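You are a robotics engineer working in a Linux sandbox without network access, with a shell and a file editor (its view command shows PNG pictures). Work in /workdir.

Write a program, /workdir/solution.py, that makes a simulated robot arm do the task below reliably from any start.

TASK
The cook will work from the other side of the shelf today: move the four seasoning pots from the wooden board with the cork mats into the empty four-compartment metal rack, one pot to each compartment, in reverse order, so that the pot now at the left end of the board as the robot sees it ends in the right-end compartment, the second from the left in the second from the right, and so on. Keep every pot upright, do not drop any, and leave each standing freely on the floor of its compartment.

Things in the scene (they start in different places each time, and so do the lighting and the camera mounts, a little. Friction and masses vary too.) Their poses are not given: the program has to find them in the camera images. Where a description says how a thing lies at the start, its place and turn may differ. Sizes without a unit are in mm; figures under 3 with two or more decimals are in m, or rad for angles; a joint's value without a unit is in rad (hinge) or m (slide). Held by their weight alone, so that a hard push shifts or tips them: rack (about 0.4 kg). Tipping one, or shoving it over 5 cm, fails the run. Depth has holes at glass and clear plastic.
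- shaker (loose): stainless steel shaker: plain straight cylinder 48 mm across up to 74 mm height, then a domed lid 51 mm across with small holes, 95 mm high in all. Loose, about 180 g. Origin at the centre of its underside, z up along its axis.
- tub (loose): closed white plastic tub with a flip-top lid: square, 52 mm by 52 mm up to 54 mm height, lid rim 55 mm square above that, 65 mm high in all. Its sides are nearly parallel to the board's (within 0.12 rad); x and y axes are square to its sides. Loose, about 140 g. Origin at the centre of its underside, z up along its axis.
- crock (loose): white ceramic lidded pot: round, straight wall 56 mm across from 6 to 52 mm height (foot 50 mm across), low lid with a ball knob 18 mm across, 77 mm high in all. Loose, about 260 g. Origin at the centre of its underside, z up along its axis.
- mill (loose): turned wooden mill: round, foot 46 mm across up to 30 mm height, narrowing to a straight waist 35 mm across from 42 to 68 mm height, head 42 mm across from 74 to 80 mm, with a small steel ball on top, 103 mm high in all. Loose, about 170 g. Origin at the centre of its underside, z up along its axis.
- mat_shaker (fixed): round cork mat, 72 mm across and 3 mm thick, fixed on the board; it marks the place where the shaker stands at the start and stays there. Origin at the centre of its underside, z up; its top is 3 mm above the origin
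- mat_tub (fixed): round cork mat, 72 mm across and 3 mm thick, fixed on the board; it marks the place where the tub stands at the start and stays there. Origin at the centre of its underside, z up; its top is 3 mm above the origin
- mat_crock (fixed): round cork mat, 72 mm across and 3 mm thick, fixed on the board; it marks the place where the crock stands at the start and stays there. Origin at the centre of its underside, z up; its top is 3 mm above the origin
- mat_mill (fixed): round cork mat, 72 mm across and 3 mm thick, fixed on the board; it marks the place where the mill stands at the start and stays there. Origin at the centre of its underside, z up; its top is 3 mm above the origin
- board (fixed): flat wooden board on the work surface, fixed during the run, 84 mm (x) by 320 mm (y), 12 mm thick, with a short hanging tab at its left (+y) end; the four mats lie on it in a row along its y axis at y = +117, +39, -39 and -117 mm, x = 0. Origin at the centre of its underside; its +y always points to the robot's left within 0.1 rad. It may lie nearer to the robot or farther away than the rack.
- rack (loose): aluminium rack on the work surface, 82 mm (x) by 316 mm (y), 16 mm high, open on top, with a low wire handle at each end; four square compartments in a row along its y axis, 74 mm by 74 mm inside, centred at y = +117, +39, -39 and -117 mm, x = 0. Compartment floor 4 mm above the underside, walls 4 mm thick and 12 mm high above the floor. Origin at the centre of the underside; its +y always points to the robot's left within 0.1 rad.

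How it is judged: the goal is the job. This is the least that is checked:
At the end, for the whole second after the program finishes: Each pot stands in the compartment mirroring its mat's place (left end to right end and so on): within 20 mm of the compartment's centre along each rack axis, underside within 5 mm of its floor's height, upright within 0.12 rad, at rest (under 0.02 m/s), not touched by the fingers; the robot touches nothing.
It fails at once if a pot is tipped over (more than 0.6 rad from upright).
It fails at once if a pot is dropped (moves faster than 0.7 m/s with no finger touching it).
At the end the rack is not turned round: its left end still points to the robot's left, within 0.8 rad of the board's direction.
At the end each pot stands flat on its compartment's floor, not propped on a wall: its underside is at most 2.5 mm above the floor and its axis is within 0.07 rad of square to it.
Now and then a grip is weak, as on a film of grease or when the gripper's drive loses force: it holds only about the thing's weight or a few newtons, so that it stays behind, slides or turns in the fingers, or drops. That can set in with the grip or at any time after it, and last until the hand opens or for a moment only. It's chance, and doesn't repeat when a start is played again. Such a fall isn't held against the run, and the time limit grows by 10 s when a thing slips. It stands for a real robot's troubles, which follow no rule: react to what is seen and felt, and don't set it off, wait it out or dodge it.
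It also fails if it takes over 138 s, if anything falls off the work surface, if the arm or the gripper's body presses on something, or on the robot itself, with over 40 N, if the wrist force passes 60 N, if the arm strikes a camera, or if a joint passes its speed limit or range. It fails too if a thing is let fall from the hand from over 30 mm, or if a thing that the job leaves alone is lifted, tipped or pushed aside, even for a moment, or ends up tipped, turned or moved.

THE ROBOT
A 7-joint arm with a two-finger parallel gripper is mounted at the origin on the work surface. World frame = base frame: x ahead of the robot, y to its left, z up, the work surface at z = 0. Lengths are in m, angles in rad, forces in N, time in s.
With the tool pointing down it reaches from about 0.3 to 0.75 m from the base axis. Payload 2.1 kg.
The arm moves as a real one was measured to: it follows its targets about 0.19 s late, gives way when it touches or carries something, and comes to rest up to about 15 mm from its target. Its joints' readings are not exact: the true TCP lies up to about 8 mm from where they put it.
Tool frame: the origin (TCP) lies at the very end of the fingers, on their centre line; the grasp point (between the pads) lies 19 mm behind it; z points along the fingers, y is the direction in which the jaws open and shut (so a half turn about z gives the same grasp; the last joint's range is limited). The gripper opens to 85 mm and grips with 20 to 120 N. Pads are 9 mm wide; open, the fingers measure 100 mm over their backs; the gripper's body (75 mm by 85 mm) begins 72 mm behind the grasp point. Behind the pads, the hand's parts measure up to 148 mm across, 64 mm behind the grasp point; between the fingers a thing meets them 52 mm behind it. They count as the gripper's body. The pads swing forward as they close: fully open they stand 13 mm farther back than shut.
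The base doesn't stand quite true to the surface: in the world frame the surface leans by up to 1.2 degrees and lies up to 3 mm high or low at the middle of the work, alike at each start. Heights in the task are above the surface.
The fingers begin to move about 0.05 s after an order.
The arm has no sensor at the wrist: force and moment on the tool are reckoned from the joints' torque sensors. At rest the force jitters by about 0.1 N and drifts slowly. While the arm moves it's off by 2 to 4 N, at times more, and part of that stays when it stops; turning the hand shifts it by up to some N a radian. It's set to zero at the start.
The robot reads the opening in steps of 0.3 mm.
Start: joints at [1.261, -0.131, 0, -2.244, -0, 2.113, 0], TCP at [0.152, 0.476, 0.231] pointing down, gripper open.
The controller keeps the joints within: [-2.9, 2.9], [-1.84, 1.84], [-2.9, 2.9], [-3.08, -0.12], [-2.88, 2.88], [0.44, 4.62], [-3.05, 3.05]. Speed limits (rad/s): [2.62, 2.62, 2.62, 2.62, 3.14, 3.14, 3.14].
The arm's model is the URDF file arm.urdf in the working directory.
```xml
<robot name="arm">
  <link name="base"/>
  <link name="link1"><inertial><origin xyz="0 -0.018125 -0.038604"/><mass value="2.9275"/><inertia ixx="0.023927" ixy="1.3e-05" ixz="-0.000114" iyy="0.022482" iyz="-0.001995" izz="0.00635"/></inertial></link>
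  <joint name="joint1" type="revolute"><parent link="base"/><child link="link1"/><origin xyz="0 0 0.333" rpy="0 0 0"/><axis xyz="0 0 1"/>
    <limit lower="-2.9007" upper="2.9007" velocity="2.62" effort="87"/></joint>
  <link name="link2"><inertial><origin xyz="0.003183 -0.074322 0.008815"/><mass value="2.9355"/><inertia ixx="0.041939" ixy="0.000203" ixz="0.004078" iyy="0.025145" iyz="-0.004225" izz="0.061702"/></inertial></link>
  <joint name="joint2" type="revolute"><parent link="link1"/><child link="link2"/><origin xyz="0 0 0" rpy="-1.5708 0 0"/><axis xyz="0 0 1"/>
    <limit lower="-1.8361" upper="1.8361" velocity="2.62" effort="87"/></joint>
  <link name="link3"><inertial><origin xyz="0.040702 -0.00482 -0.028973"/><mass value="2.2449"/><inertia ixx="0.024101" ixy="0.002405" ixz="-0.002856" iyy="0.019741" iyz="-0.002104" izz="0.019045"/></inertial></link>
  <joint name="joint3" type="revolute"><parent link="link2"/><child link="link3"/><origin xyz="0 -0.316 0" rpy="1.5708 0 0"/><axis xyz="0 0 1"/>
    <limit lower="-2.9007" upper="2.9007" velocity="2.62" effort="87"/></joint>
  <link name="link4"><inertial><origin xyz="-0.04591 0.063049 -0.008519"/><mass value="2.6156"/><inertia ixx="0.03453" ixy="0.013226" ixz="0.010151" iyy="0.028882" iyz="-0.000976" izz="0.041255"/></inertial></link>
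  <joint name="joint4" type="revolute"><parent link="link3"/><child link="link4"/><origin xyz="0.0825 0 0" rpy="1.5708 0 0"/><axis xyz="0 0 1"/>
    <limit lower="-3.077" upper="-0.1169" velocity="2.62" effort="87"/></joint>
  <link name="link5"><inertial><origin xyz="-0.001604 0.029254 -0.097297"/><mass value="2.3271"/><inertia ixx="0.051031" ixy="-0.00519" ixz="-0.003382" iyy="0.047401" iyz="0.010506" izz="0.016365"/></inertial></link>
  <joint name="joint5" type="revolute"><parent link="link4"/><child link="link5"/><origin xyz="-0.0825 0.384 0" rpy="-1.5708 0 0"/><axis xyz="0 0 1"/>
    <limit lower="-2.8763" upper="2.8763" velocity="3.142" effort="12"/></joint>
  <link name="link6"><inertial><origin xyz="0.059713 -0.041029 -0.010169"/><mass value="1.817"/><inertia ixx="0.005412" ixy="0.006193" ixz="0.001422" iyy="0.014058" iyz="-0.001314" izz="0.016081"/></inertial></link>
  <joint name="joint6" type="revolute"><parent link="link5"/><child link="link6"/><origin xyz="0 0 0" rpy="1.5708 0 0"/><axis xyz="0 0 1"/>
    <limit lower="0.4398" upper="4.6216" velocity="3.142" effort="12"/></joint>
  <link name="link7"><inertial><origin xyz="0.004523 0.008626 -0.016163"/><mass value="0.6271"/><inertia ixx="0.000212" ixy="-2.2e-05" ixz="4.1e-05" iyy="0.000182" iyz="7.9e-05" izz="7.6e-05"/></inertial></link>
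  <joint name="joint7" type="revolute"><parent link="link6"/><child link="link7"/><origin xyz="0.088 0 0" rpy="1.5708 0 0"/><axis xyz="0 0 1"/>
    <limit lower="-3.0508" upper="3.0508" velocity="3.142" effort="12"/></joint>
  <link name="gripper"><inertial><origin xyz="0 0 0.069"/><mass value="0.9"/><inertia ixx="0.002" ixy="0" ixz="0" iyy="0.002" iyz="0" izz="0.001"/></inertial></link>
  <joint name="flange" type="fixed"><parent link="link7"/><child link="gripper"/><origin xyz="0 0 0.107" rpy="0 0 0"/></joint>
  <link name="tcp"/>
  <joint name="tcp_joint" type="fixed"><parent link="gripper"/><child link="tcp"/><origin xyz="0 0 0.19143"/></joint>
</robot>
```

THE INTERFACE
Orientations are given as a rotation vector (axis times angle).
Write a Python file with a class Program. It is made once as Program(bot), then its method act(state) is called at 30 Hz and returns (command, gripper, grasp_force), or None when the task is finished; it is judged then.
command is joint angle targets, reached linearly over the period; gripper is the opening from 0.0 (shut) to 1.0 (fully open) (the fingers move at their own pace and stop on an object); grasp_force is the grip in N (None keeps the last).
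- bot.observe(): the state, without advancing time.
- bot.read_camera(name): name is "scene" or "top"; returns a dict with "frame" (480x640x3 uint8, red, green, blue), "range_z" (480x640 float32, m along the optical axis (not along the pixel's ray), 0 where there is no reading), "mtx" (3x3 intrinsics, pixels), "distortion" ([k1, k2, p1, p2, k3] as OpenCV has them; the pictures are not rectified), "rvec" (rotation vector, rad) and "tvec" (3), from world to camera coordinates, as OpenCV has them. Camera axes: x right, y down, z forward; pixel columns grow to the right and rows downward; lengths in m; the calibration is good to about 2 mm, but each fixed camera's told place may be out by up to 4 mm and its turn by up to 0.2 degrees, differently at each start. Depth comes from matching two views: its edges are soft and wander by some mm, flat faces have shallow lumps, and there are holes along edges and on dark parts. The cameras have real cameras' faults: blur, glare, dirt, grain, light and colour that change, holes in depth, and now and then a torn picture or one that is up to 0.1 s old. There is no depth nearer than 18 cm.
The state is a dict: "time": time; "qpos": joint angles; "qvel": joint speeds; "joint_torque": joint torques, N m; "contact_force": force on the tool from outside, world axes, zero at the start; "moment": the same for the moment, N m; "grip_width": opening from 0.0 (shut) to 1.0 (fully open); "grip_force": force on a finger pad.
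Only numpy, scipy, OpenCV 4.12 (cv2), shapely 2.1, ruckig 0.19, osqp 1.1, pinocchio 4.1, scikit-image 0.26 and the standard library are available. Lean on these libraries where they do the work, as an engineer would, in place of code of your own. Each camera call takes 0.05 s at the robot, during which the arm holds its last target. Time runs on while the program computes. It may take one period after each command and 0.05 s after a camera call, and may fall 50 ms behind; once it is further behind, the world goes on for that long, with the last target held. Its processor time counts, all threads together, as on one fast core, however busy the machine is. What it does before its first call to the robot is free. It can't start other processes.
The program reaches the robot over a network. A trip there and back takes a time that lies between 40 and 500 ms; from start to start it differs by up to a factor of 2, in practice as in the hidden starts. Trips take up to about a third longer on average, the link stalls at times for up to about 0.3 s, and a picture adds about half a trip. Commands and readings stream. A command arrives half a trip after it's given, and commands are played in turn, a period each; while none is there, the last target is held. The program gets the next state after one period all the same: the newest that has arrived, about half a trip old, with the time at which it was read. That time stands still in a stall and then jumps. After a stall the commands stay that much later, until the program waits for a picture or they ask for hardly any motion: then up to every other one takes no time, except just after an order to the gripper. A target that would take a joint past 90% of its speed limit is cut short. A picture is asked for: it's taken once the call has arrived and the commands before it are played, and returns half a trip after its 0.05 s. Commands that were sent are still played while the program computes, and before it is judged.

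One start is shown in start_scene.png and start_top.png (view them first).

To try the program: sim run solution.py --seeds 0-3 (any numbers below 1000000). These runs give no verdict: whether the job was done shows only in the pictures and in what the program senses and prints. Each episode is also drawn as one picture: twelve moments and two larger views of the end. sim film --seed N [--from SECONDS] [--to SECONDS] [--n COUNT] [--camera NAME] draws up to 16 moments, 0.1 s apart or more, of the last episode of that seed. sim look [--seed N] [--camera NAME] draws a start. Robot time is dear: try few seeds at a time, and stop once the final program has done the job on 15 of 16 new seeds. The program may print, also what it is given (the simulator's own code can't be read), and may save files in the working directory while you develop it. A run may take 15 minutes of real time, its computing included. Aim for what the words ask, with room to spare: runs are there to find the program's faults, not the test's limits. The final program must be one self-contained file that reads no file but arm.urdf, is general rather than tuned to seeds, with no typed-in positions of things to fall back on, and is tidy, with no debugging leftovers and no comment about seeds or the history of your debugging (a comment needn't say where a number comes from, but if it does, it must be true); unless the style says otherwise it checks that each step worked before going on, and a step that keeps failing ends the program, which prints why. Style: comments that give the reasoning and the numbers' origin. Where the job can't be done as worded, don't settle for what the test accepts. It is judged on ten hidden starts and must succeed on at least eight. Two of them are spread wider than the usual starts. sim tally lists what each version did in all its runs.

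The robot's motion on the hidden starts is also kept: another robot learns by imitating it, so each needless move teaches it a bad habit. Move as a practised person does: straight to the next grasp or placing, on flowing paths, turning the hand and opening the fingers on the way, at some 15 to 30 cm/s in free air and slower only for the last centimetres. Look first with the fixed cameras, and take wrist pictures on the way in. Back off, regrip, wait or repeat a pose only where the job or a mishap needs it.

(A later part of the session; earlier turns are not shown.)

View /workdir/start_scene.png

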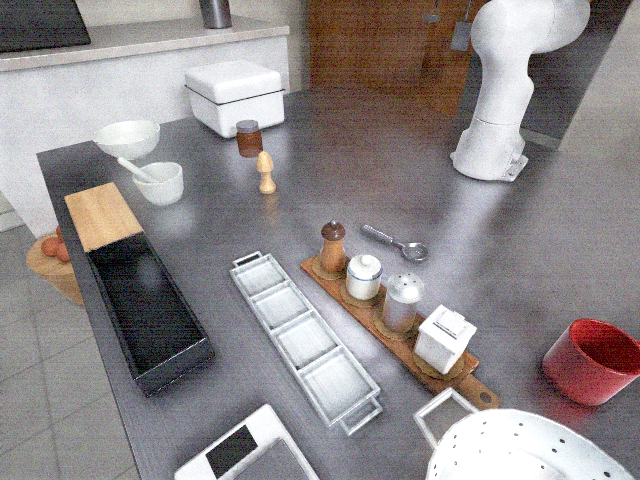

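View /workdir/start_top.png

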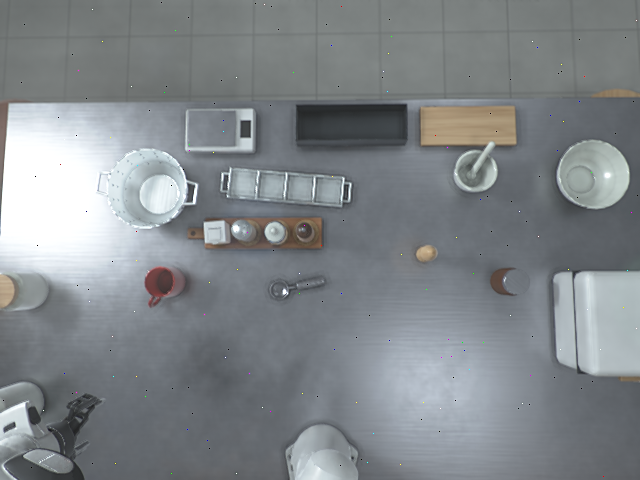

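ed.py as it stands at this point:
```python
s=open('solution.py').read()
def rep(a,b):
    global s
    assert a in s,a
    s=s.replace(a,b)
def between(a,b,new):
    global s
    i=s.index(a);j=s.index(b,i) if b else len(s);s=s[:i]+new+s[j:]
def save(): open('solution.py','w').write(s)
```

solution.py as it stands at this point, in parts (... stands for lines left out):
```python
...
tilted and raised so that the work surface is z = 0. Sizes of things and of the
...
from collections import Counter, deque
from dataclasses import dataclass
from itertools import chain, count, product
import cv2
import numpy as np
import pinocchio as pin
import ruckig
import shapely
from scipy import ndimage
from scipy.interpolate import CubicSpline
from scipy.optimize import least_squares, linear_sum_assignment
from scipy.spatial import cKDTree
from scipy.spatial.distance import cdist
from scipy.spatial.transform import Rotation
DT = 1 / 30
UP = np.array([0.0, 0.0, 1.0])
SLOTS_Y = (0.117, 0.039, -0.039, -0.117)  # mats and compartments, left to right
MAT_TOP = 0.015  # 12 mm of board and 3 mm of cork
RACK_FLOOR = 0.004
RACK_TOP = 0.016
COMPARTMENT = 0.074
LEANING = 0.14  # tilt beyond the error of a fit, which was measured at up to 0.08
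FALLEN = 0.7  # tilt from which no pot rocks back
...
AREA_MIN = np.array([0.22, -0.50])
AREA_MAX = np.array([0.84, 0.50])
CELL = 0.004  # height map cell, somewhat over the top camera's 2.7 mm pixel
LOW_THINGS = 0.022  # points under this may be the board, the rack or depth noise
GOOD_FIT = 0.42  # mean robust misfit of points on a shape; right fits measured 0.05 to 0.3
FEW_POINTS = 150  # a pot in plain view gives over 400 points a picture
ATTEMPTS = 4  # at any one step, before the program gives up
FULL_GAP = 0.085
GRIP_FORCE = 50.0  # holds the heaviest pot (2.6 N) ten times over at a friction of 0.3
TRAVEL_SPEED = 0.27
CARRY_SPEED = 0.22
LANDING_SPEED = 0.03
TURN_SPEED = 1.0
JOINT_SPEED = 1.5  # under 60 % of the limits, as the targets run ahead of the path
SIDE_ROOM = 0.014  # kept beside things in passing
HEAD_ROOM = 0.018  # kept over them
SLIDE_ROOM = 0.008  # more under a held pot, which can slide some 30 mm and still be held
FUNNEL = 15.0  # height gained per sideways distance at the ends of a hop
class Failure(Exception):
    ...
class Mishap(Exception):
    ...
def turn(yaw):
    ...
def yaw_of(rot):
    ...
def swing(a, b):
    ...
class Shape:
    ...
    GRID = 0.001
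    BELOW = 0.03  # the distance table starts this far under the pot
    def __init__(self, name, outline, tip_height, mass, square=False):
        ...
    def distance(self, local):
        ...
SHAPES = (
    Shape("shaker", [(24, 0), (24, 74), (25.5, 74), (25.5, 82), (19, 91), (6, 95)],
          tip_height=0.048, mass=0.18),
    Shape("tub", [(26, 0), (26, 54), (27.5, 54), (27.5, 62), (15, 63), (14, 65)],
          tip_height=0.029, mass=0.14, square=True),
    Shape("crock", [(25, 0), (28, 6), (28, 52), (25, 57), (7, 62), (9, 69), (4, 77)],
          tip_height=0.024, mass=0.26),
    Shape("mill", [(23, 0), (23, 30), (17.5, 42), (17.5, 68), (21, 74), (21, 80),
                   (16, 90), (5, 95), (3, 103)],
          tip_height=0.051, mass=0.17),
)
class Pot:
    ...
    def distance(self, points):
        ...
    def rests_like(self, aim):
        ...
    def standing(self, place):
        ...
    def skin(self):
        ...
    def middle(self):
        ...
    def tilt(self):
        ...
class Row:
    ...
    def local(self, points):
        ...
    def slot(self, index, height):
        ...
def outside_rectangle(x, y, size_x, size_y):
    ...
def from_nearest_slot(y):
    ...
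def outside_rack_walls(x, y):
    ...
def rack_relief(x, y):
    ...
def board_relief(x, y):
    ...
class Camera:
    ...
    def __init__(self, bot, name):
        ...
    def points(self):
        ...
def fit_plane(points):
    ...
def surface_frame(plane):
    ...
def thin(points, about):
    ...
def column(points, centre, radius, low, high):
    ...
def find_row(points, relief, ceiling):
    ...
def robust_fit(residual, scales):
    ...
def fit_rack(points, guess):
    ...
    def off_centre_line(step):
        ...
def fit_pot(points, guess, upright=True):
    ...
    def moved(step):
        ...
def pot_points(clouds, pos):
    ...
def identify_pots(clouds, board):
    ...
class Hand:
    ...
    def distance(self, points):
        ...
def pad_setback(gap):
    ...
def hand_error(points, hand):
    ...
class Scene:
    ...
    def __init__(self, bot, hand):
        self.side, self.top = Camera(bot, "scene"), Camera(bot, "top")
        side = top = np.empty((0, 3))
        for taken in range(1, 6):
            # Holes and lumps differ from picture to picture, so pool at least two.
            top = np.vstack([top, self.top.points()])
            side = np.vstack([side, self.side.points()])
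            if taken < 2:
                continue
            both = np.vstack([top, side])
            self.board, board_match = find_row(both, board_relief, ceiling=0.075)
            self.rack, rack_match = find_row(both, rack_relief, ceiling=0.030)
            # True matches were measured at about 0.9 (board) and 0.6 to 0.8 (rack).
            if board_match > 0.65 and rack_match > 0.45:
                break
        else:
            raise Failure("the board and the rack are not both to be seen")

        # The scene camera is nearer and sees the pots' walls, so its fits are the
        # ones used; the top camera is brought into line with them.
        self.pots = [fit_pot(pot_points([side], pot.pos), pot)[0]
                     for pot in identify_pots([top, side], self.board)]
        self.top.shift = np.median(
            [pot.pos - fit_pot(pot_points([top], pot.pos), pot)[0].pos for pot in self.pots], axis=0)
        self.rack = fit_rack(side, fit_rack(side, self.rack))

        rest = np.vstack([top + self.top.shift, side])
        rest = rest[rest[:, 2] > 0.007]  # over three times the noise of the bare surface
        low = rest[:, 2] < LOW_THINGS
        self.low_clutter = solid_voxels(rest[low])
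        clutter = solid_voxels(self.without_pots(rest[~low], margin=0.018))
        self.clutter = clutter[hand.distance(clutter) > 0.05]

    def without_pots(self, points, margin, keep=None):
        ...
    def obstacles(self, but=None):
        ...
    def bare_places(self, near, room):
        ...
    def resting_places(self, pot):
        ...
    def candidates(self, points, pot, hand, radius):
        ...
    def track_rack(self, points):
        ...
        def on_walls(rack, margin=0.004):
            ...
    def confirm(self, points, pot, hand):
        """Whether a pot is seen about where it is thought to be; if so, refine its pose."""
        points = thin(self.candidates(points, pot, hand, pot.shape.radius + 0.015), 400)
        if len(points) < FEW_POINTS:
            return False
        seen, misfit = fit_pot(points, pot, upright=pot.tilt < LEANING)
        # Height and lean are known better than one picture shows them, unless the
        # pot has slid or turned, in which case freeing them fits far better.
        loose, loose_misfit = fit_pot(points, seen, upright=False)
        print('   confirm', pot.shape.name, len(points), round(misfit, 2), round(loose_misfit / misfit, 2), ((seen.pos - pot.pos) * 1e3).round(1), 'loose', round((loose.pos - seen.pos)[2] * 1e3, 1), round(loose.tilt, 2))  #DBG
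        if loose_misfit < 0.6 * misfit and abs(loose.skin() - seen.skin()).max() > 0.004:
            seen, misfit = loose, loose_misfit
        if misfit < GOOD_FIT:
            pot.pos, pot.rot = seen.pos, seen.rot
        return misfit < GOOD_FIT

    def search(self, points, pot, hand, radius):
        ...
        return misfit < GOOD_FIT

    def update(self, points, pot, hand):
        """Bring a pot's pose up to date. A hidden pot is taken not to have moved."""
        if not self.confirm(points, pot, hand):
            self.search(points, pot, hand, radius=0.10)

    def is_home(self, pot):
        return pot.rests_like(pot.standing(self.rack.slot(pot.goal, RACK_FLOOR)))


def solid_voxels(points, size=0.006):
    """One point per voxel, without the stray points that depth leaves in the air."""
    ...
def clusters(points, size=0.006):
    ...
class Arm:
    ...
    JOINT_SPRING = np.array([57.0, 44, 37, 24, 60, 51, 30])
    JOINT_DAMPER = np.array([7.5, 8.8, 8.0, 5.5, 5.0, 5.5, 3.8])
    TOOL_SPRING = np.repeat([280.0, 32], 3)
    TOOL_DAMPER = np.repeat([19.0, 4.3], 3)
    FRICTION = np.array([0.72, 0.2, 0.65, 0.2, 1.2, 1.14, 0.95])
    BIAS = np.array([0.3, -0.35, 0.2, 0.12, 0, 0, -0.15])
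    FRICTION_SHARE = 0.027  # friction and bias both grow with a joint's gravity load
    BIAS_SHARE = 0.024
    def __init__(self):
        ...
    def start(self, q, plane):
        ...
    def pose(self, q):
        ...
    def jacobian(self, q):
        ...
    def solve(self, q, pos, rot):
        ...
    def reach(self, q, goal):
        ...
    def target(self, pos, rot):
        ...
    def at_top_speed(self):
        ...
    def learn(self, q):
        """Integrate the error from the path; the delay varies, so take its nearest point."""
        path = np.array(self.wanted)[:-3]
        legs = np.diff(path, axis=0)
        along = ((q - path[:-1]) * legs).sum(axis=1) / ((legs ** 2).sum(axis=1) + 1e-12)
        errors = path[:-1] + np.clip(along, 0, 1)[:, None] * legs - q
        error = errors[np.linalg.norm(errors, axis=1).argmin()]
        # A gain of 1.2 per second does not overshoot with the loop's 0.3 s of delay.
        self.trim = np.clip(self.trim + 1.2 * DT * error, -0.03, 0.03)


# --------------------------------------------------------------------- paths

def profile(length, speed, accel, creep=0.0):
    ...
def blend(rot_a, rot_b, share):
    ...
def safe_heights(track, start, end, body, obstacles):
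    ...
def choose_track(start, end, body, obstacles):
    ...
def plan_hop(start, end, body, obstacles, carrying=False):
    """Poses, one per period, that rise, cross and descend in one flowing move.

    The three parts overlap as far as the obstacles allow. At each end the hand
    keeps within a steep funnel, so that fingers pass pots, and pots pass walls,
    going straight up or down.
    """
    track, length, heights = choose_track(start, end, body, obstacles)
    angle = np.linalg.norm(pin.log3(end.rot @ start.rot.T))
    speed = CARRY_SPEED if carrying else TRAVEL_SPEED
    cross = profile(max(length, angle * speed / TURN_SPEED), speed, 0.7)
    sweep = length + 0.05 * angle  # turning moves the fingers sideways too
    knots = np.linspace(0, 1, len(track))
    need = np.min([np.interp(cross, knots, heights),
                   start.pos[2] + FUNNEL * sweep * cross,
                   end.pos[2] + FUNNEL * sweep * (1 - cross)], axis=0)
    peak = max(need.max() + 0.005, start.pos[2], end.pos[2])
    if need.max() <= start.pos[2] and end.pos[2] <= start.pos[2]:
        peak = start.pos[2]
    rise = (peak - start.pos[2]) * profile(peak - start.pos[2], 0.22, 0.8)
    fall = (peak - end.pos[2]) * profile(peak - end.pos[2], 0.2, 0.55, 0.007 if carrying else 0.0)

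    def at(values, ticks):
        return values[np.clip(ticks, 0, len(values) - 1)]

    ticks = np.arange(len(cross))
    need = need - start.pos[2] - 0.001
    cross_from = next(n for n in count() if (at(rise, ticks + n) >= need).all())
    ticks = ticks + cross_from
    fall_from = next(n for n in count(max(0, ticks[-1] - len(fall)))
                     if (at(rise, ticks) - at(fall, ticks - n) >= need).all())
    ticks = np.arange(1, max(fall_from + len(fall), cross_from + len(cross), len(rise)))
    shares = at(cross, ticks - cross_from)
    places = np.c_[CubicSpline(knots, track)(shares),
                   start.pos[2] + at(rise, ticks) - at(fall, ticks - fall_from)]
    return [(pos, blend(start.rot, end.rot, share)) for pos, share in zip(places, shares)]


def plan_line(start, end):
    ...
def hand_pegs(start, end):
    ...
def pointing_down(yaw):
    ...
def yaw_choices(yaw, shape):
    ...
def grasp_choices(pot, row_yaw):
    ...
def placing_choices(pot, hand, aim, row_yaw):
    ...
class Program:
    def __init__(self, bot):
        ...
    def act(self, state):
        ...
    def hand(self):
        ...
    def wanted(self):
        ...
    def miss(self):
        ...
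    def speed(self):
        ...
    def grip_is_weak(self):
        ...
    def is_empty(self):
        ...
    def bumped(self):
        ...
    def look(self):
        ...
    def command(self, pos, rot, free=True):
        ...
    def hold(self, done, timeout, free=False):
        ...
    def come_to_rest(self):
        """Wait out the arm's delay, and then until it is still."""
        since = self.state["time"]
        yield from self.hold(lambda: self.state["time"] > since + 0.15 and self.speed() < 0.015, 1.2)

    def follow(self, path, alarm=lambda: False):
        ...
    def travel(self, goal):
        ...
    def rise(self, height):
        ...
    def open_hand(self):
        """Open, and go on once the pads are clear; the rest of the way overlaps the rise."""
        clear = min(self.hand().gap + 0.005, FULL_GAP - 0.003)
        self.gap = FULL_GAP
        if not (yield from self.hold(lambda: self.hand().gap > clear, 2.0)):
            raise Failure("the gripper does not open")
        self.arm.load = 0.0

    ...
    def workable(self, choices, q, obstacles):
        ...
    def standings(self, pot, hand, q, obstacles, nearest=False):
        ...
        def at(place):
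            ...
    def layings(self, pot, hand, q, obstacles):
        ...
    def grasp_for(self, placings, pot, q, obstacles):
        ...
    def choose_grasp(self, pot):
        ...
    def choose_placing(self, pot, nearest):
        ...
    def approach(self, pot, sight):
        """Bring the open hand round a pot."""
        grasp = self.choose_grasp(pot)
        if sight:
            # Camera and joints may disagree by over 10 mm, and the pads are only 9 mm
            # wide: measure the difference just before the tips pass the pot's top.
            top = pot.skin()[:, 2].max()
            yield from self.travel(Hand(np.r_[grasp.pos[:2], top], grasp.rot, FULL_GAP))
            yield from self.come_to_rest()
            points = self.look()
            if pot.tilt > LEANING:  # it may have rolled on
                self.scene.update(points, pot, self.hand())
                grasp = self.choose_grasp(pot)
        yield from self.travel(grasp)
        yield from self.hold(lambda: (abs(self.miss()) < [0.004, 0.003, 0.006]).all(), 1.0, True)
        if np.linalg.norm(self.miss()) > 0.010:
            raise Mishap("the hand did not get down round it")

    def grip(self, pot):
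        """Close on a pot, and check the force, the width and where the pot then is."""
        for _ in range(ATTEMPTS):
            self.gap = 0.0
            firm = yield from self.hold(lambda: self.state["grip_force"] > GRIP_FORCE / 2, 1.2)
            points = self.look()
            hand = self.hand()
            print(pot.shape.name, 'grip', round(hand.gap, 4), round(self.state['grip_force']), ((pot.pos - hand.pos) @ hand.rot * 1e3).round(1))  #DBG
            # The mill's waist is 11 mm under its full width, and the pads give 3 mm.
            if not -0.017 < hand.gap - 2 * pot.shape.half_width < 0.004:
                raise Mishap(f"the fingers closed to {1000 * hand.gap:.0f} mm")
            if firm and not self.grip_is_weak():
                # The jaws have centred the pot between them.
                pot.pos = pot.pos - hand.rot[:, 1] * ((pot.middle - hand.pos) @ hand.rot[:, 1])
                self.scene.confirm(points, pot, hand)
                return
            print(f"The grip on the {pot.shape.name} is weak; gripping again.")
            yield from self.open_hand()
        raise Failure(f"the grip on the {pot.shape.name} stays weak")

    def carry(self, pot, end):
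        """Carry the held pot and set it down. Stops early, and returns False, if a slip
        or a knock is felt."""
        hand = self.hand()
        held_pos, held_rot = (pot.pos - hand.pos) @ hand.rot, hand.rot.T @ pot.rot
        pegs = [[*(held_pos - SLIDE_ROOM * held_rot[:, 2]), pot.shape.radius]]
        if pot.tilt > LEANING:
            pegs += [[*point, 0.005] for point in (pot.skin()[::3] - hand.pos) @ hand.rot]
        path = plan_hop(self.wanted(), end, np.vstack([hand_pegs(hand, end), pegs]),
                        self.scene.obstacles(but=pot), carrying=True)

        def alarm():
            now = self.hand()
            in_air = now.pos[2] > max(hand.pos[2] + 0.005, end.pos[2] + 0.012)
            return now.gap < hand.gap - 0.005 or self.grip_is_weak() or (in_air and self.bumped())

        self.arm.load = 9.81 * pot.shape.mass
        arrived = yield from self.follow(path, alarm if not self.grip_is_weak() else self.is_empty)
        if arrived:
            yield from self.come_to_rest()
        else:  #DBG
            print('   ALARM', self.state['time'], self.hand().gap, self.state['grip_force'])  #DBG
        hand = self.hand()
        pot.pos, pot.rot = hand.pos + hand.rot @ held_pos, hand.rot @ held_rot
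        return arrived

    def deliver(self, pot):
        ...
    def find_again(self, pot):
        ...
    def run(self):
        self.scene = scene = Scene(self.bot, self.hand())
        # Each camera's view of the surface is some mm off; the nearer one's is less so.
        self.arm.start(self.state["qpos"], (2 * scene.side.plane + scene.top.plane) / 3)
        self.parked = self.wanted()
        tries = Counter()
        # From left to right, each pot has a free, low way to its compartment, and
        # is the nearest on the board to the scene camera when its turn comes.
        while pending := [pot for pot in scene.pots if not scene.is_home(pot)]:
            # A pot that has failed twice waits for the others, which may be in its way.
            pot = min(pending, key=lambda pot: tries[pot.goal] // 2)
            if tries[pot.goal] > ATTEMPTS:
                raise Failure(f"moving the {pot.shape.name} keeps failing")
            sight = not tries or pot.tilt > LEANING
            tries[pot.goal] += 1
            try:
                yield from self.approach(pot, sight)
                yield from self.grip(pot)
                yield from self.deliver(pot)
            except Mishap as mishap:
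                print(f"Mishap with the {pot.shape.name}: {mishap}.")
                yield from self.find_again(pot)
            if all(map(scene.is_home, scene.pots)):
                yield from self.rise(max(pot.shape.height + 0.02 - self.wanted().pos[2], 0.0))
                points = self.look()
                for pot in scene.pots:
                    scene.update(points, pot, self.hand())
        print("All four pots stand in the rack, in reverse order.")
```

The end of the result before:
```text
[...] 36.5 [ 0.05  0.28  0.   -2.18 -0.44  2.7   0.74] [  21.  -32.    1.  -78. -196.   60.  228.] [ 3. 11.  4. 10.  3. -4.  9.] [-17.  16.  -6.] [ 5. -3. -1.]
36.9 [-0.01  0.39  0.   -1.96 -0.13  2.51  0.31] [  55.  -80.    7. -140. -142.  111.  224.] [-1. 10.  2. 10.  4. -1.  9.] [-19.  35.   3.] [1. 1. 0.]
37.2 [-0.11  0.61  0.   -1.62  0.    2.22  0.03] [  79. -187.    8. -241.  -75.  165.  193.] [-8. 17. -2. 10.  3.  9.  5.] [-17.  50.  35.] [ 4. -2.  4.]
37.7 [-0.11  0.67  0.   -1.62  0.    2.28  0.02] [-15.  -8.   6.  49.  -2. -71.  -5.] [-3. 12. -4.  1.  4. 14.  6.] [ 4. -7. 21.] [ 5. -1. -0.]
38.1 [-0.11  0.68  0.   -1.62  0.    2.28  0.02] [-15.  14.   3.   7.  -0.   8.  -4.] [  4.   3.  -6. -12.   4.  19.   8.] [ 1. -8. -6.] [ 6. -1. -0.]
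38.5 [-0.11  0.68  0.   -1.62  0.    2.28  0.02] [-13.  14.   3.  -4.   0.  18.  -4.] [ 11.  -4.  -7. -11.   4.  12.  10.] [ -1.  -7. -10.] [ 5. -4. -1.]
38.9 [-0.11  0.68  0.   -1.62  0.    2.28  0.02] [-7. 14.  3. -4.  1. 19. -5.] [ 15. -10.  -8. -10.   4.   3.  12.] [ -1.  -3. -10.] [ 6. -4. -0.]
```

```bash
cd /workdir; mv data/log_* old; python3 - <<'E'
from ed import *
rep("    speed = CARRY_SPEED","    # Changing the hand's lean swings the whole arm, so it counts for more than a turn.\n    angle += 2 * np.linalg.norm(end.rot[:, 2] - start.rot[:, 2])\n    speed = CARRY_SPEED")
rep("-0.03, 0.03)\n","""-0.03, 0.03)
        if abs(self.wanted[-1] - self.wanted[-10]).max() < 1e-4:
            # A joint that has come to rest off its mark must overcome friction towards it.
            self.sliding = np.clip(self.sliding + 0.2 * np.sign(error) * (abs(error) > 0.005), -1, 1)
""")
rep("""        if np.linalg.norm(self.miss()) > 0.010:""","""        if (abs(self.miss()) > [0.009, 0.007, 0.012]).any():""")
rep("            firm = yield from self.hold(","            yield from self.hold(")
rep("if firm and not self.grip_is_weak():",'if self.state["grip_force"] > GRIP_FORCE / 2:')
rep("                self.scene.confirm(points, pot, hand)\n","                if pot.tilt < FALLEN:  # of a lying pot, the hand hides too much\n                    self.scene.confirm(points, pot, hand)\n")
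rep("        if loose_misfit < 0.6 * misfit and abs(loose.skin() - seen.skin()).max() > 0.004:","        shifted = abs(loose.middle - seen.middle)[2] > 0.0035 or abs(loose.tilt - seen.tilt) > 0.09\n        if shifted and loose_misfit < 0.65 * misfit:")
rep("        if arrived:\n            yield","        if arrived:\n            self.arm.load /= 2  # so that a pot lighter than described is seated too\n            yield")
between("        self.pots = [fit_pot","        self.top.shift","""        self.pots = []
        for pot in identify_pots([top, side], self.board):
            points = pot_points([side], pot.pos)
            self.pots.append(fit_pot(points, pot)[0] if len(points) >= FEW_POINTS else pot)
""")
rep("        self.clutter = clutter[","""        for row in (self.board, self.rack):  # over these there are only smears of the pots' edges
            clutter = clutter[outside_rectangle(*row.local(clutter).T[:2], 0.084, 0.320) > 0.010]
        self.clutter = clutter[""")
rep('''        print("All four pots stand in the rack, in reverse order.")''','''        print("Done. From left to right in the rack, with distance from the compartment's centre:")
        print(", ".join(f"{pot.shape.name} {1000 * scene.off_centre(pot):.0f} mm"
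                        for pot in reversed(scene.pots)))''')
rep("    def is_home(","""    def off_centre(self, pot):
        return np.hypot(*(pot.pos - self.rack.slot(pot.goal, RACK_FLOOR))[:2])

    def is_home(""")
save()
E
cp solution.py dbg.py; grep -v '#DBG' dbg.py > solution.py; cat solution.py; awk 'length>100' solution.py
```

```bash
cd /workdir; sim run solution.py --seeds 100-103
```

```text
"""Move four seasoning pots from the board into the rack, in reverse order.

The board, the rack and the pots are found by fitting their known shapes to the
depth of both cameras. The scene camera also measures where the hand really is,
so that its own calibration error and that of the joints cancel. The job is one
generator that yields a command per period.

Units are m, rad, N and s. Positions are in the surface frame: the world frame,
tilted and raised so that the work surface is z = 0. Sizes of things and of the
hand are those of the task description unless a comment says otherwise.
"""
from collections import Counter, deque
from dataclasses import dataclass
from itertools import chain, count, product

import cv2
import numpy as np
import pinocchio as pin
import ruckig
import shapely
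from scipy import ndimage
from scipy.interpolate import CubicSpline
from scipy.optimize import least_squares, linear_sum_assignment
from scipy.spatial import cKDTree
from scipy.spatial.distance import cdist
from scipy.spatial.transform import Rotation

DT = 1 / 30
UP = np.array([0.0, 0.0, 1.0])

SLOTS_Y = (0.117, 0.039, -0.039, -0.117)  # mats and compartments, left to right
MAT_TOP = 0.015  # 12 mm of board and 3 mm of cork
RACK_FLOOR = 0.004
RACK_TOP = 0.016
COMPARTMENT = 0.074
LEANING = 0.14  # tilt beyond the error of a fit, which was measured at up to 0.08
FALLEN = 0.7  # tilt from which no pot rocks back

# The searched area is the arm's reach, with a border of half a board.
AREA_MIN = np.array([0.22, -0.50])
AREA_MAX = np.array([0.84, 0.50])
CELL = 0.004  # height map cell, somewhat over the top camera's 2.7 mm pixel
LOW_THINGS = 0.022  # points under this may be the board, the rack or depth noise

GOOD_FIT = 0.42  # mean robust misfit of points on a shape; right fits measured 0.05 to 0.3
FEW_POINTS = 150  # a pot in plain view gives over 400 points a picture

ATTEMPTS = 4  # at any one step, before the program gives up
FULL_GAP = 0.085
GRIP_FORCE = 50.0  # holds the heaviest pot (2.6 N) ten times over at a friction of 0.3
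TRAVEL_SPEED = 0.27
CARRY_SPEED = 0.22
LANDING_SPEED = 0.03
TURN_SPEED = 1.0
JOINT_SPEED = 1.5  # under 60 % of the limits, as the targets run ahead of the path
SIDE_ROOM = 0.014  # kept beside things in passing
HEAD_ROOM = 0.018  # kept over them
SLIDE_ROOM = 0.008  # more under a held pot, which can slide some 30 mm and still be held
FUNNEL = 15.0  # height gained per sideways distance at the ends of a hop


class Failure(Exception):
    """A step cannot be done; the message says why."""


class Mishap(Exception):
    """A step went wrong, and the pot has to be found and fetched again."""


def turn(yaw):
    return pin.exp3(yaw * UP)


def yaw_of(rot):
    return np.arctan2(rot[1, 0], rot[0, 0])


def swing(a, b):
    """The smallest rotation that takes direction a to direction b."""
    return Rotation.align_vectors([b], [a])[0].as_matrix()


# -------------------------------------------------------------------- shapes

class Shape:
    """A pot as an outline of (half width, height) in mm, swept round or square."""

    GRID = 0.001
    BELOW = 0.03  # the distance table starts this far under the pot

    def __init__(self, name, outline, tip_height, mass, square=False):
        self.name, self.square, self.mass = name, square, mass
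        self.tip_height = tip_height
        half = np.array(outline) / 1000
        self.half_width, self.height = half.max(axis=0)
        self.radius = self.half_width * (np.sqrt(2) if square else 1)
        section = shapely.Polygon(np.vstack([half, half[::-1] * [-1, 1]]))
        r, z = np.mgrid[0:0.08:self.GRID, -self.BELOW:0.15:self.GRID]
        self.table = shapely.distance(section.exterior, shapely.points(r, z))
        self.table[shapely.contains_xy(section, r, z)] *= -1
        angles = np.arange(16) * np.pi / 8
        ring = np.c_[np.cos(angles), np.sin(angles)]
        if square:
            ring /= abs(ring).max(axis=1, keepdims=True)
        levels = shapely.get_coordinates(shapely.LineString(half).segmentize(0.02))
        self.skin = np.vstack([np.c_[ring * r, np.full(len(ring), z)] for r, z in levels])

    def distance(self, local):
        """Signed distance of points in the pot's frame from its skin."""
        x, y, z = local.T
        r = np.maximum(abs(x), abs(y)) if self.square else np.hypot(x, y)
        index = np.array([r, z + self.BELOW]) / self.GRID
        return ndimage.map_coordinates(self.table, index, order=1, mode="nearest")


# The curves of lids and knobs are estimated from the pictures. Seen from above,
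# the pads meet the widest part first (lid, rim, wall, head). The tip heights put
# that part well up the pads, keep the top clear of the palm (71 mm behind the
# tips) and keep the tips over the rack's 12 mm walls.
SHAPES = (
    Shape("shaker", [(24, 0), (24, 74), (25.5, 74), (25.5, 82), (19, 91), (6, 95)],
          tip_height=0.048, mass=0.18),
    Shape("tub", [(26, 0), (26, 54), (27.5, 54), (27.5, 62), (15, 63), (14, 65)],
          tip_height=0.029, mass=0.14, square=True),
    Shape("crock", [(25, 0), (28, 6), (28, 52), (25, 57), (7, 62), (9, 69), (4, 77)],
          tip_height=0.024, mass=0.26),
    Shape("mill", [(23, 0), (23, 30), (17.5, 42), (17.5, 68), (21, 74), (21, 80),
                   (16, 90), (5, 95), (3, 103)],
          tip_height=0.051, mass=0.17),
)


@dataclass
class Pot:
    shape: Shape
    pos: np.ndarray
    rot: np.ndarray
    goal: int = 0  # index of its compartment

    def distance(self, points):
        return self.shape.distance((points - self.pos) @ self.rot)

    def rests_like(self, aim):
        """Propped on a 12 mm wall it would lean over 0.2 rad, or be that much higher."""
        offset = self.middle - aim.middle
        return (abs(offset[:2]).max() < 0.017 and offset[2] < 0.006
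                and self.rot[:, 2] @ aim.rot[:, 2] > np.cos(LEANING))

    def standing(self, place):
        """This pot as it would be upright at a place."""
        return Pot(self.shape, place, swing(self.rot[:, 2], UP) @ self.rot, self.goal)

    def skin(self):
        return self.shape.skin @ self.rot.T + self.pos

    @property
    def middle(self):
        return self.pos + self.rot[:, 2] * self.shape.height / 2

    @property
    def tilt(self):
        return np.arccos(np.clip(self.rot[2, 2], -1, 1))


@dataclass
class Row:
    """Pose of the board or the rack: four places in a row."""
    x: float
    y: float
    yaw: float

    def local(self, points):
        return (points - [self.x, self.y, 0]) @ turn(self.yaw)

    def slot(self, index, height):
        return turn(self.yaw) @ [0, SLOTS_Y[index], height] + [self.x, self.y, 0]


def outside_rectangle(x, y, size_x, size_y):
    return np.maximum(abs(x) - size_x / 2, abs(y) - size_y / 2)


def from_nearest_slot(y):
    return np.min([abs(y - slot) for slot in SLOTS_Y], axis=0)


def outside_rack_walls(x, y):
    return np.maximum(outside_rectangle(x, y, 0.082, 0.316),
                      -outside_rectangle(x, from_nearest_slot(y), COMPARTMENT, COMPARTMENT))


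def rack_relief(x, y):
    """Heights that depth shows for the rack; blur leaves the thin walls about 10 mm."""
    floor = RACK_FLOOR * (outside_rectangle(x, y, 0.082, 0.316) < 0)
    return np.where(outside_rack_walls(x, y) < 0.002, 0.010, floor)


def board_relief(x, y):
    """Heights of the board with a pot of average size on each mat."""
    board = MAT_TOP * (outside_rectangle(x, y, 0.084, 0.320) < 0)
    return np.where(np.hypot(x, from_nearest_slot(y)) < 0.026, 0.070, board)


# ---------------------------------------------------------------- perception

class Camera:
    """Turns a fixed camera's depth into points in the surface frame."""

    def __init__(self, bot, name):
        self.bot, self.name = bot, name
        self.rays = self.place = None
        self.plane = None  # the surface as this camera sees it: z = plane . (x, y, 1)
        self.shift = np.zeros(3)  # brings its points into line with the scene camera's

    def points(self):
        shot = self.bot.read_camera(self.name)
        depth = shot["range_z"]
        if self.rays is None:
            pixels = np.indices(depth.shape, np.float32)[::-1].reshape(2, -1).T
            flat = cv2.undistortPoints(pixels[:, None].copy(), np.asarray(shot["mtx"]),
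                                       np.asarray(shot["distortion"]))
            self.rays = cv2.convertPointsToHomogeneous(flat).reshape(*depth.shape, 3)
        # Pixels at a step in depth, or beside a hole, float between two things.
        step = cv2.morphologyEx(depth, cv2.MORPH_GRADIENT, np.ones((3, 3), np.uint8))
        good = (depth > 0) & (depth < 1.4) & (step < 0.05 * depth)
        rot = pin.exp3(np.asarray(shot["rvec"], float))
        self.place = -np.asarray(shot["tvec"]) @ rot
        world = (self.rays[good] * depth[good, None] - shot["tvec"]) @ rot
        world = world[((world[:, :2] > AREA_MIN) & (world[:, :2] < AREA_MAX)).all(axis=1)]
        if self.plane is None:
            self.plane = fit_plane(world)
        origin, axes = surface_frame(self.plane)
        return (world - origin) @ axes + self.shift


def fit_plane(points):
    """Fit the work surface, narrowing the band until things on it are left out."""
    points = points[::7]
    basis = np.c_[points[:, :2], np.ones(len(points))]
    plane = np.zeros(3)
    for band in (0.025, 0.010, 0.005, 0.003, 0.003):
        near = abs(points[:, 2] - basis @ plane) < band
        plane = np.linalg.lstsq(basis[near], points[near, 2], rcond=None)[0]
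    return plane


def surface_frame(plane):
    """Origin and axes of the surface frame in the world."""
    return plane[2] * UP, pin.exp3(np.array([plane[1], -plane[0], 0.0]))


def thin(points, about):
    return points[::max(1, len(points) // about)]


def column(points, centre, radius, low, high):
    """The points in an upright cylinder."""
    points = points[(points[:, 2] > low) & (points[:, 2] < high)]
    return points[np.hypot(*(points[:, :2] - centre[:2]).T) < radius]


def find_row(points, relief, ceiling):
    """Search the whole area for a relief. Returns its pose and its correlation."""
    points = points[points[:, 2] < 0.15]
    edges = [np.arange(low, high, CELL) for low, high in zip(AREA_MIN, AREA_MAX)]
    total, hits = (
        ndimage.gaussian_filter(np.histogram2d(*points[:, :2].T, edges, weights=w)[0], 0.6)
        for w in (np.minimum(points[:, 2], ceiling), None))
    nearest = tuple(ndimage.distance_transform_edt(hits < 0.1, return_indices=True)[1])
    heights = (total[nearest] / hits[nearest]).astype(np.float32)

    half = np.array([14, 44])  # cells: the thing and some 15 mm of bare surface round it
    x, y = np.mgrid[-half[0]:half[0] + 1, -half[1]:half[1] + 1] * CELL
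    best = (np.inf, None, 0.0)
    for yaw in np.arange(-0.24, 0.25, 0.02):  # over twice the 0.1 rad that is promised
        c, s = np.cos(yaw), np.sin(yaw)
        model = ndimage.gaussian_filter(relief(c * x + s * y, c * y - s * x), 0.7)
        misfit = cv2.matchTemplate(heights, model.astype(np.float32), cv2.TM_SQDIFF)
        i, j = np.unravel_index(misfit.argmin(), misfit.shape)
        if misfit[i, j] < best[0]:
            seen = heights[i:i + x.shape[0], j:j + x.shape[1]]
            centre = AREA_MIN + (half + [i, j] + 0.5) * CELL
            best = (misfit[i, j], Row(*centre, yaw),
                    np.corrcoef(seen.ravel(), model.ravel())[0, 1])
    return best[1:]


def robust_fit(residual, scales):
    """Minimise distances over a step from zero; points beyond 2 mm count ever less."""
    scales = np.asarray(scales)
    fit = least_squares(lambda u: residual((u - 1) * scales) / 0.002, np.ones(len(scales)),
                        loss="cauchy", diff_step=0.01, xtol=2e-3, max_nfev=25)
    return (fit.x - 1) * scales, fit.cost / len(fit.fun)


def fit_rack(points, guess):
    """Refine the rack's pose on the upper halves of its walls."""
    points = points[(points[:, 2] > 0.008) & (points[:, 2] < 0.020)]
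    points = thin(points[outside_rack_walls(*guess.local(points).T[:2]) < 0.008], 2500)
    if len(points) < 100:
        return guess
    start = np.array([guess.x, guess.y, guess.yaw])

    def off_centre_line(step):
        return outside_rack_walls(*Row(*(start + step)).local(points).T[:2]) + 0.002

    return Row(*(start + robust_fit(off_centre_line, [0.003, 0.003, 0.02])[0]))


def fit_pot(points, guess, upright=True):
    """Refine a pot's pose. Returns it with the mean misfit of the points."""
    free = [0, 1] if upright else [0, 1, 2, 3, 4]
    if guess.shape.square:
        free.append(5)
    middle = guess.shape.height / 2 * UP

    def moved(step):
        twist = np.zeros(6)
        twist[free] = step
        rot = guess.rot @ pin.exp3(twist[3:])
        return Pot(guess.shape, guess.pos + twist[:3] + (guess.rot - rot) @ middle, rot,
                   guess.goal)

    step, misfit = robust_fit(lambda step: moved(step).distance(points),
                              np.repeat([0.005, 0.1], 3)[free])
    return moved(step), misfit


def pot_points(clouds, pos):
    """Each camera's points, in equal shares, on a pot that stands near pos."""
    return np.vstack([thin(column(cloud, pos, 0.041, pos[2] + 0.016, pos[2] + 0.11), 300)
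                      for cloud in clouds])


def identify_pots(clouds, board):
    """Try each shape on each mat and take the best one-to-one match, left to right."""
    fits = []
    for mat in range(4):
        pos = board.slot(mat, MAT_TOP)
        points = pot_points(clouds, pos)
        if len(points) < 50:
            raise Failure(f"no pot is seen on mat {mat + 1} from the left")
        fits.append([fit_pot(points, Pot(shape, pos, turn(board.yaw), goal=3 - mat))
                     for shape in SHAPES])
    pairs = linear_sum_assignment([[misfit for _, misfit in row] for row in fits])
    return [fits[mat][shape][0] for mat, shape in zip(*pairs)]


@dataclass
class Hand:
    """Pose of the TCP and the gap between the pads."""
    pos: np.ndarray
    rot: np.ndarray
    gap: float

    def distance(self, points):
        """Rough distance of points from the hand and the wrist, as a few boxes."""
        x, y, z = ((points - self.pos) @ self.rot).T
        x, y, back, pad = abs(x), abs(y), -z, self.gap / 2
        # Half thickness, span from the centre line, and span behind the TCP;
        # the thicknesses and the wrist's size are read off depth pictures.
        boxes = ((0.005, pad, pad + 0.008, pad_setback(self.gap), 0.03),  # tips
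                 (0.010, pad, pad + 0.014, 0.025, 0.07),  # fingers
                 (0.020, pad, pad + 0.032, 0.060, 0.13),  # knuckles
                 (0.020, -1.0, 0.066, 0.075, 0.14),  # palm
                 (0.040, -1.0, 0.043, 0.091, 0.20),  # body
                 (0.080, -1.0, 0.080, 0.190, 0.40))  # wrist
        return np.min([np.max([x - half, inner - y, y - outer, front - back, back - rear], axis=0)
                       for half, inner, outer, front, rear in boxes], axis=0)
< truncated lines 370-879 >
... motion."""
        return np.linalg.norm(self.forces[-1] - np.median(self.forces, axis=0)) > 14

    def look(self):
        """Take a scene picture, and correct the hand's and the rack's position by it."""
        points = self.scene.side.points()
        self.state = self.bot.observe()
        error = hand_error(points, self.hand())
        if error is not None:
            self.arm.offset = self.arm.offset + error
        self.scene.track_rack(points)
        return points

    # ---- moving

    def command(self, pos, rot, free=True):
        """One period's command. Errors are only corrected while nothing is touched."""
        if free and self.fresh:
            self.arm.learn(self.state["qpos"])
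        return self.arm.target(pos, rot), self.gap / FULL_GAP, GRIP_FORCE

    def hold(self, done, timeout, free=False):
        """Keep the pose until done() is true. Returns whether it came true in time."""
        here = self.wanted()
        for _ in range(round(timeout / DT)):
            yield self.command(here.pos, here.rot, free)
            if self.fresh and done():
                return True
        return False

    def come_to_rest(self):
        """Wait out the arm's delay, and then until it is still."""
        since = self.state["time"]
        yield from self.hold(lambda: self.state["time"] > since + 0.15 and self.speed() < 0.015, 1.2)

    def follow(self, path, alarm=lambda: False):
        """Play a path, or brake along it if alarm() comes true. Returns whether it ended."""
        for index, pose in enumerate(path):
            for _ in range(5):  # the path waits for a joint that is at its top speed
                yield self.command(*pose)
                if not self.arm.at_top_speed():
                    break
            if alarm():
                break
        else:
            return True
        for place in index + np.cumsum(np.linspace(0.88, 0, 8)):
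            if place < len(path) - 1:
                (pos_a, rot_a), (pos_b, rot_b) = path[int(place):int(place) + 2]
                share = place % 1
                yield self.command(pos_a + share * (pos_b - pos_a), blend(rot_a, rot_b, share), False)
        yield from self.come_to_rest()
        return False

    def travel(self, goal):
        """Move the empty hand: straight if it is already over the goal, else in a hop."""
        here = self.wanted()
        if np.hypot(*(goal.pos - here.pos)[:2]) < 0.016 and abs(goal.rot - here.rot).max() < 0.2:
            path = plan_line(here, goal)
        else:
            path = plan_hop(here, goal, hand_pegs(here, goal), self.scene.obstacles())
        if not (yield from self.follow(path, self.bumped)):
            raise Mishap("the hand met something on its way")

    def rise(self, height):
        here = self.wanted()
        yield from self.follow(plan_line(here, Hand(here.pos + height * UP, here.rot, here.gap)))
        yield from self.come_to_rest()

    def open_hand(self):
        """Open, and go on once the pads are clear; the rest of the way overlaps the rise."""
        clear = min(self.hand().gap + 0.005, FULL_GAP - 0.003)
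        self.gap = FULL_GAP
        if not (yield from self.hold(lambda: self.hand().gap > clear, 2.0)):
            raise Failure("the gripper does not open")
        self.arm.load = 0.0

    # ---- choosing

    def workable(self, choices, q, obstacles):
        """Those (hand, pot) poses that the arm can reach from q, each with its joint angles:
        first those with 6 mm of room round the open hand, then those that only just fit."""
        tight = []
        for hand, pot in choices:
            opened = Hand(hand.pos, hand.rot, FULL_GAP)
            room = opened.distance(obstacles).min()
            # Leaning over 1.15 rad, the wrist would come too near the surface.
            if (min(room, pot.distance(obstacles).min()) < 0 or hand.rot[2, 2] > -np.cos(1.15)
                    or opened.distance(self.scene.side.place) < 0.02):
                continue
            if (there := self.arm.reach(q, hand)) is None:
                continue
            if room > 0.006:
                yield hand, pot, there
            else:
                tight.append((hand, pot, there))
        yield from tight

    def standings(self, pot, hand, q, obstacles, nearest=False):
        """Ways to stand a held pot down: in its compartment, or else at a resting place."""
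        def at(place):
            choices = placing_choices(pot, hand, pot.standing(place), self.scene.rack.yaw)
            return self.workable(choices, q, obstacles)

        if not nearest:
            yield from at(self.scene.rack.slot(pot.goal, RACK_FLOOR))
        places = self.scene.resting_places(pot)
        for place in places[:2] + thin(places[2:], 6):
            yield from at(place)

    def layings(self, pot, hand, q, obstacles):
        """Ways to lay a fallen pot in the open, so that a second grasp can stand it up."""
        if pot.tilt < FALLEN:
            return
        rot = swing(pot.rot[:, 2], pot.rot[:, 2] * [1, 1, 0]) @ pot.rot
        for place in thin(self.scene.bare_places(pot.middle, 0.075), 8):
            pos = place + pot.shape.half_width * UP - rot[:, 2] * pot.shape.height / 2
            choices = placing_choices(pot, hand, Pot(pot.shape, pos, rot), 0.0)
            for end, laid, there in self.workable(choices, q, obstacles):
                if self.grasp_for(self.standings, laid, there, obstacles):
                    yield end, laid, there

    def grasp_for(self, placings, pot, q, obstacles):
        """The first grasp that allows one of the placings, or None."""
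        choices = [(grasp, pot) for grasp in grasp_choices(pot, self.scene.board.yaw)]
        # What the pot already touches is no reason to leave it there.
        apart = obstacles[pot.distance(obstacles) > 0]
        return next((grasp for grasp, _, there in self.workable(choices, q, apart)
                     if any(placings(pot, grasp, there, obstacles))), None)

    def choose_grasp(self, pot):
        case = pot, self.arm.wanted[-1], self.scene.obstacles(but=pot)
        grasp = self.grasp_for(self.standings, *case) or self.grasp_for(self.layings, *case)
        if grasp is None:
            raise Mishap("the hand cannot get at it")
        return grasp

    def choose_placing(self, pot, nearest):
        """The hand's and the held pot's poses at setting it down."""
        case = pot, self.hand(), self.arm.wanted[-1], self.scene.obstacles(but=pot)
        for end, aim, _ in chain(self.standings(*case, nearest), self.layings(*case)):
            return end, aim
        raise Failure(f"there is nowhere to set the {pot.shape.name} down")

    # ---- steps

    def approach(self, pot, sight):
        """Bring the open hand round a pot."""
        grasp = self.choose_grasp(pot)
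        if sight:
            # Camera and joints may disagree by over 10 mm, and the pads are only 9 mm
            # wide: measure the difference just before the tips pass the pot's top.
            top = pot.skin()[:, 2].max()
            yield from self.travel(Hand(np.r_[grasp.pos[:2], top], grasp.rot, FULL_GAP))
            yield from self.come_to_rest()
            points = self.look()
            if pot.tilt > LEANING:  # it may have rolled on
                self.scene.update(points, pot, self.hand())
                grasp = self.choose_grasp(pot)
        yield from self.travel(grasp)
        yield from self.hold(lambda: (abs(self.miss()) < [0.004, 0.003, 0.006]).all(), 1.0, True)
        if (abs(self.miss()) > [0.009, 0.007, 0.012]).any():
            raise Mishap("the hand did not get down round it")

    def grip(self, pot):
        """Close on a pot, and check the force, the width and where the pot then is."""
        for _ in range(ATTEMPTS):
            self.gap = 0.0
            yield from self.hold(lambda: self.state["grip_force"] > GRIP_FORCE / 2, 1.2)
            points = self.look()
            hand = self.hand()
            # The mill's waist is 11 mm under its full width, and the pads give 3 mm.
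            if not -0.017 < hand.gap - 2 * pot.shape.half_width < 0.004:
                raise Mishap(f"the fingers closed to {1000 * hand.gap:.0f} mm")
            if self.state["grip_force"] > GRIP_FORCE / 2:
                # The jaws have centred the pot between them.
                pot.pos = pot.pos - hand.rot[:, 1] * ((pot.middle - hand.pos) @ hand.rot[:, 1])
                if pot.tilt < FALLEN:  # of a lying pot, the hand hides too much
                    self.scene.confirm(points, pot, hand)
                return
            print(f"The grip on the {pot.shape.name} is weak; gripping again.")
            yield from self.open_hand()
        raise Failure(f"the grip on the {pot.shape.name} stays weak")

    def carry(self, pot, end):
        """Carry the held pot and set it down. Stops early, and returns False, if a slip
        or a knock is felt."""
        hand = self.hand()
        held_pos, held_rot = (pot.pos - hand.pos) @ hand.rot, hand.rot.T @ pot.rot
        pegs = [[*(held_pos - SLIDE_ROOM * held_rot[:, 2]), pot.shape.radius]]
        if pot.tilt > LEANING:
            pegs += [[*point, 0.005] for point in (pot.skin()[::3] - hand.pos) @ hand.rot]
        path = plan_hop(self.wanted(), end, np.vstack([hand_pegs(hand, end), pegs]),
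                        self.scene.obstacles(but=pot), carrying=True)

        def alarm():
            now = self.hand()
            in_air = now.pos[2] > max(hand.pos[2] + 0.005, end.pos[2] + 0.012)
            return now.gap < hand.gap - 0.005 or self.grip_is_weak() or (in_air and self.bumped())

        self.arm.load = 9.81 * pot.shape.mass
        arrived = yield from self.follow(path, alarm if not self.grip_is_weak() else self.is_empty)
        if arrived:
            self.arm.load /= 2  # so that a pot lighter than described is seated too
            yield from self.come_to_rest()
        hand = self.hand()
        pot.pos, pot.rot = hand.pos + hand.rot @ held_pos, hand.rot @ held_rot
        return arrived

    def deliver(self, pot):
        """Take the held pot to its compartment, or to the nearest flat place if it is
        slipping, and let go only when it is seen to stand there."""
        slipping = False
        for _ in range(ATTEMPTS):
            end, aim = self.choose_placing(pot, nearest=slipping)
            arrived = yield from self.carry(pot, end)
            points = self.look()
            if self.is_empty():
                raise Mishap("it slipped out of the fingers")
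            expected = pot.pos
            self.scene.update(points, pot, self.hand())
            if self.scene.is_home(pot) or (arrived and pot.rests_like(aim)):
                # The same picture shows the next pot, no longer hidden by this one.
                for other in self.scene.pots:
                    if other.goal == pot.goal - 1:
                        self.scene.confirm(points, other, self.hand())
                yield from self.open_hand()
                return
            slipping = slipping or self.grip_is_weak() or np.linalg.norm(pot.pos - expected) > 0.008
            print(f"The {pot.shape.name} " + ("is slipping; setting it down." if slipping
                                              else "is not down yet; placing it again."))
        raise Failure(f"the {pot.shape.name} cannot be set down")

    def find_again(self, pot):
        """Lift the open hand and look for a pot, until two pictures show it at rest.
        The arm draws back only if the scene camera cannot see the pot."""
        scene = self.scene
        yield from self.open_hand()
        yield from self.rise(max(0.13 - self.wanted().pos[2], 0.005))  # over the tallest pot
        drawn_back, last = False, None
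        for _ in range(3 * ATTEMPTS):
            points = self.look()
            both = np.vstack([points, scene.top.points()]) if drawn_back else points
            if scene.search(both, pot, self.hand(), radius=0.6 if drawn_back else 0.3):
                if last is not None and np.linalg.norm(pot.middle - last) < 0.004:
                    for other in scene.pots:  # it may have knocked them
                        if other is not pot:
                            scene.update(points, other, self.hand())
                    return
                last = pot.middle
            elif not drawn_back:
                here, drawn_back = self.wanted(), True
                yield from self.follow(plan_hop(here, self.parked, hand_pegs(here, self.parked),
                                                scene.obstacles()))
                yield from self.come_to_rest()
        raise Failure(f"the {pot.shape.name} is not to be found")

    def run(self):
        self.scene = scene = Scene(self.bot, self.hand())
        # Each camera's view of the surface is some mm off; the nearer one's is less so.
        self.arm.start(self.state["qpos"], (2 * scene.side.plane + scene.top.plane) / 3)
        self.parked = self.wanted()
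        tries = Counter()
        # From left to right, each pot has a free, low way to its compartment, and
        # is the nearest on the board to the scene camera when its turn comes.
        while pending := [pot for pot in scene.pots if not scene.is_home(pot)]:
            # A pot that has failed twice waits for the others, which may be in its way.
            pot = min(pending, key=lambda pot: tries[pot.goal] // 2)
            if tries[pot.goal] > ATTEMPTS:
                raise Failure(f"moving the {pot.shape.name} keeps failing")
            sight = not tries or pot.tilt > LEANING
            tries[pot.goal] += 1
            try:
                yield from self.approach(pot, sight)
                yield from self.grip(pot)
                yield from self.deliver(pot)
            except Mishap as mishap:
                print(f"Mishap with the {pot.shape.name}: {mishap}.")
                yield from self.find_again(pot)
            if all(map(scene.is_home, scene.pots)):
                yield from self.rise(max(pot.shape.height + 0.02 - self.wanted().pos[2], 0.0))
                points = self.look()
                for pot in scene.pots:
                    scene.update(points, pot, self.hand())
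        print("Done. From left to right in the rack, with distance from the compartment's centre:")
        print(", ".join(f"{pot.shape.name} {1000 * scene.off_centre(pot):.0f} mm"
                        for pot in reversed(scene.pots)))
            [pot.pos - fit_pot(pot_points([top], pot.pos), pot)[0].pos for pot in self.pots], axis=0)
        grid = np.array(list(product(np.arange(0.3, 0.73, 0.01), np.arange(-0.35, 0.35, 0.01), [0])))
            self.sliding = np.clip(self.sliding + 0.2 * np.sign(error) * (abs(error) > 0.005), -1, 1)
        yield from self.hold(lambda: self.state["time"] > since + 0.15 and self.speed() < 0.015, 1.2)
                yield self.command(pos_a + share * (pos_b - pos_a), blend(rot_a, rot_b, share), False)
```

```text
seed 100: ran (29.81 s, 0.25 s of it while the program computed)
  peaks (forces smoothed over 0.04 s; joint_speed as a share of its limit): {'wrist_N': 12.18, 'joint_speed': 0.42}
  printed:
    Done. From left to right in the rack, with distance from the compartment's centre:
    mill 3 mm, shaker 1 mm, crock 3 mm, tub 3 mm
seed 101: ran (29.38 s, 0.28 s of it while the program computed)
  peaks (forces smoothed over 0.04 s; joint_speed as a share of its limit): {'wrist_N': 9.84, 'joint_speed': 0.38}
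  printed:
    Done. From left to right in the rack, with distance from the compartment's centre:
    tub 5 mm, crock 3 mm, shaker 2 mm, mill 3 mm
seed 102: ran (28.06 s, 0.29 s of it while the program computed)
  peaks (forces smoothed over 0.04 s; joint_speed as a share of its limit): {'wrist_N': 11.8, 'joint_speed': 0.33}
  printed:
    The mill is not down yet; placing it again.
    Done. From left to right in the rack, with distance from the compartment's centre:
    tub 3 mm, mill 2 mm, shaker 2 mm, crock 4 mm
seed 103: ran (34.56 s, 0.48 s of it while the program computed)
  peaks (forces smoothed over 0.04 s; joint_speed as a share of its limit): {'wrist_N': 9.99, 'joint_speed': 0.37}
  printed:
    The shaker is slipping; setting it down.
    Mishap with the shaker: it slipped out of the fingers.
    Done. From left to right in the rack, with distance from the compartment's centre:
    tub 4 mm, crock 2 mm, mill 0 mm, shaker 2 mm
seed 100 drawn, picture: /workdir/pics/film_40_100.png
seed 101 drawn, picture: /workdir/pics/film_40_101.png
seed 102 drawn, picture: /workdir/pics/film_40_102.png
seed 103 drawn, picture: /workdir/pics/film_40_103.png
4 run
```

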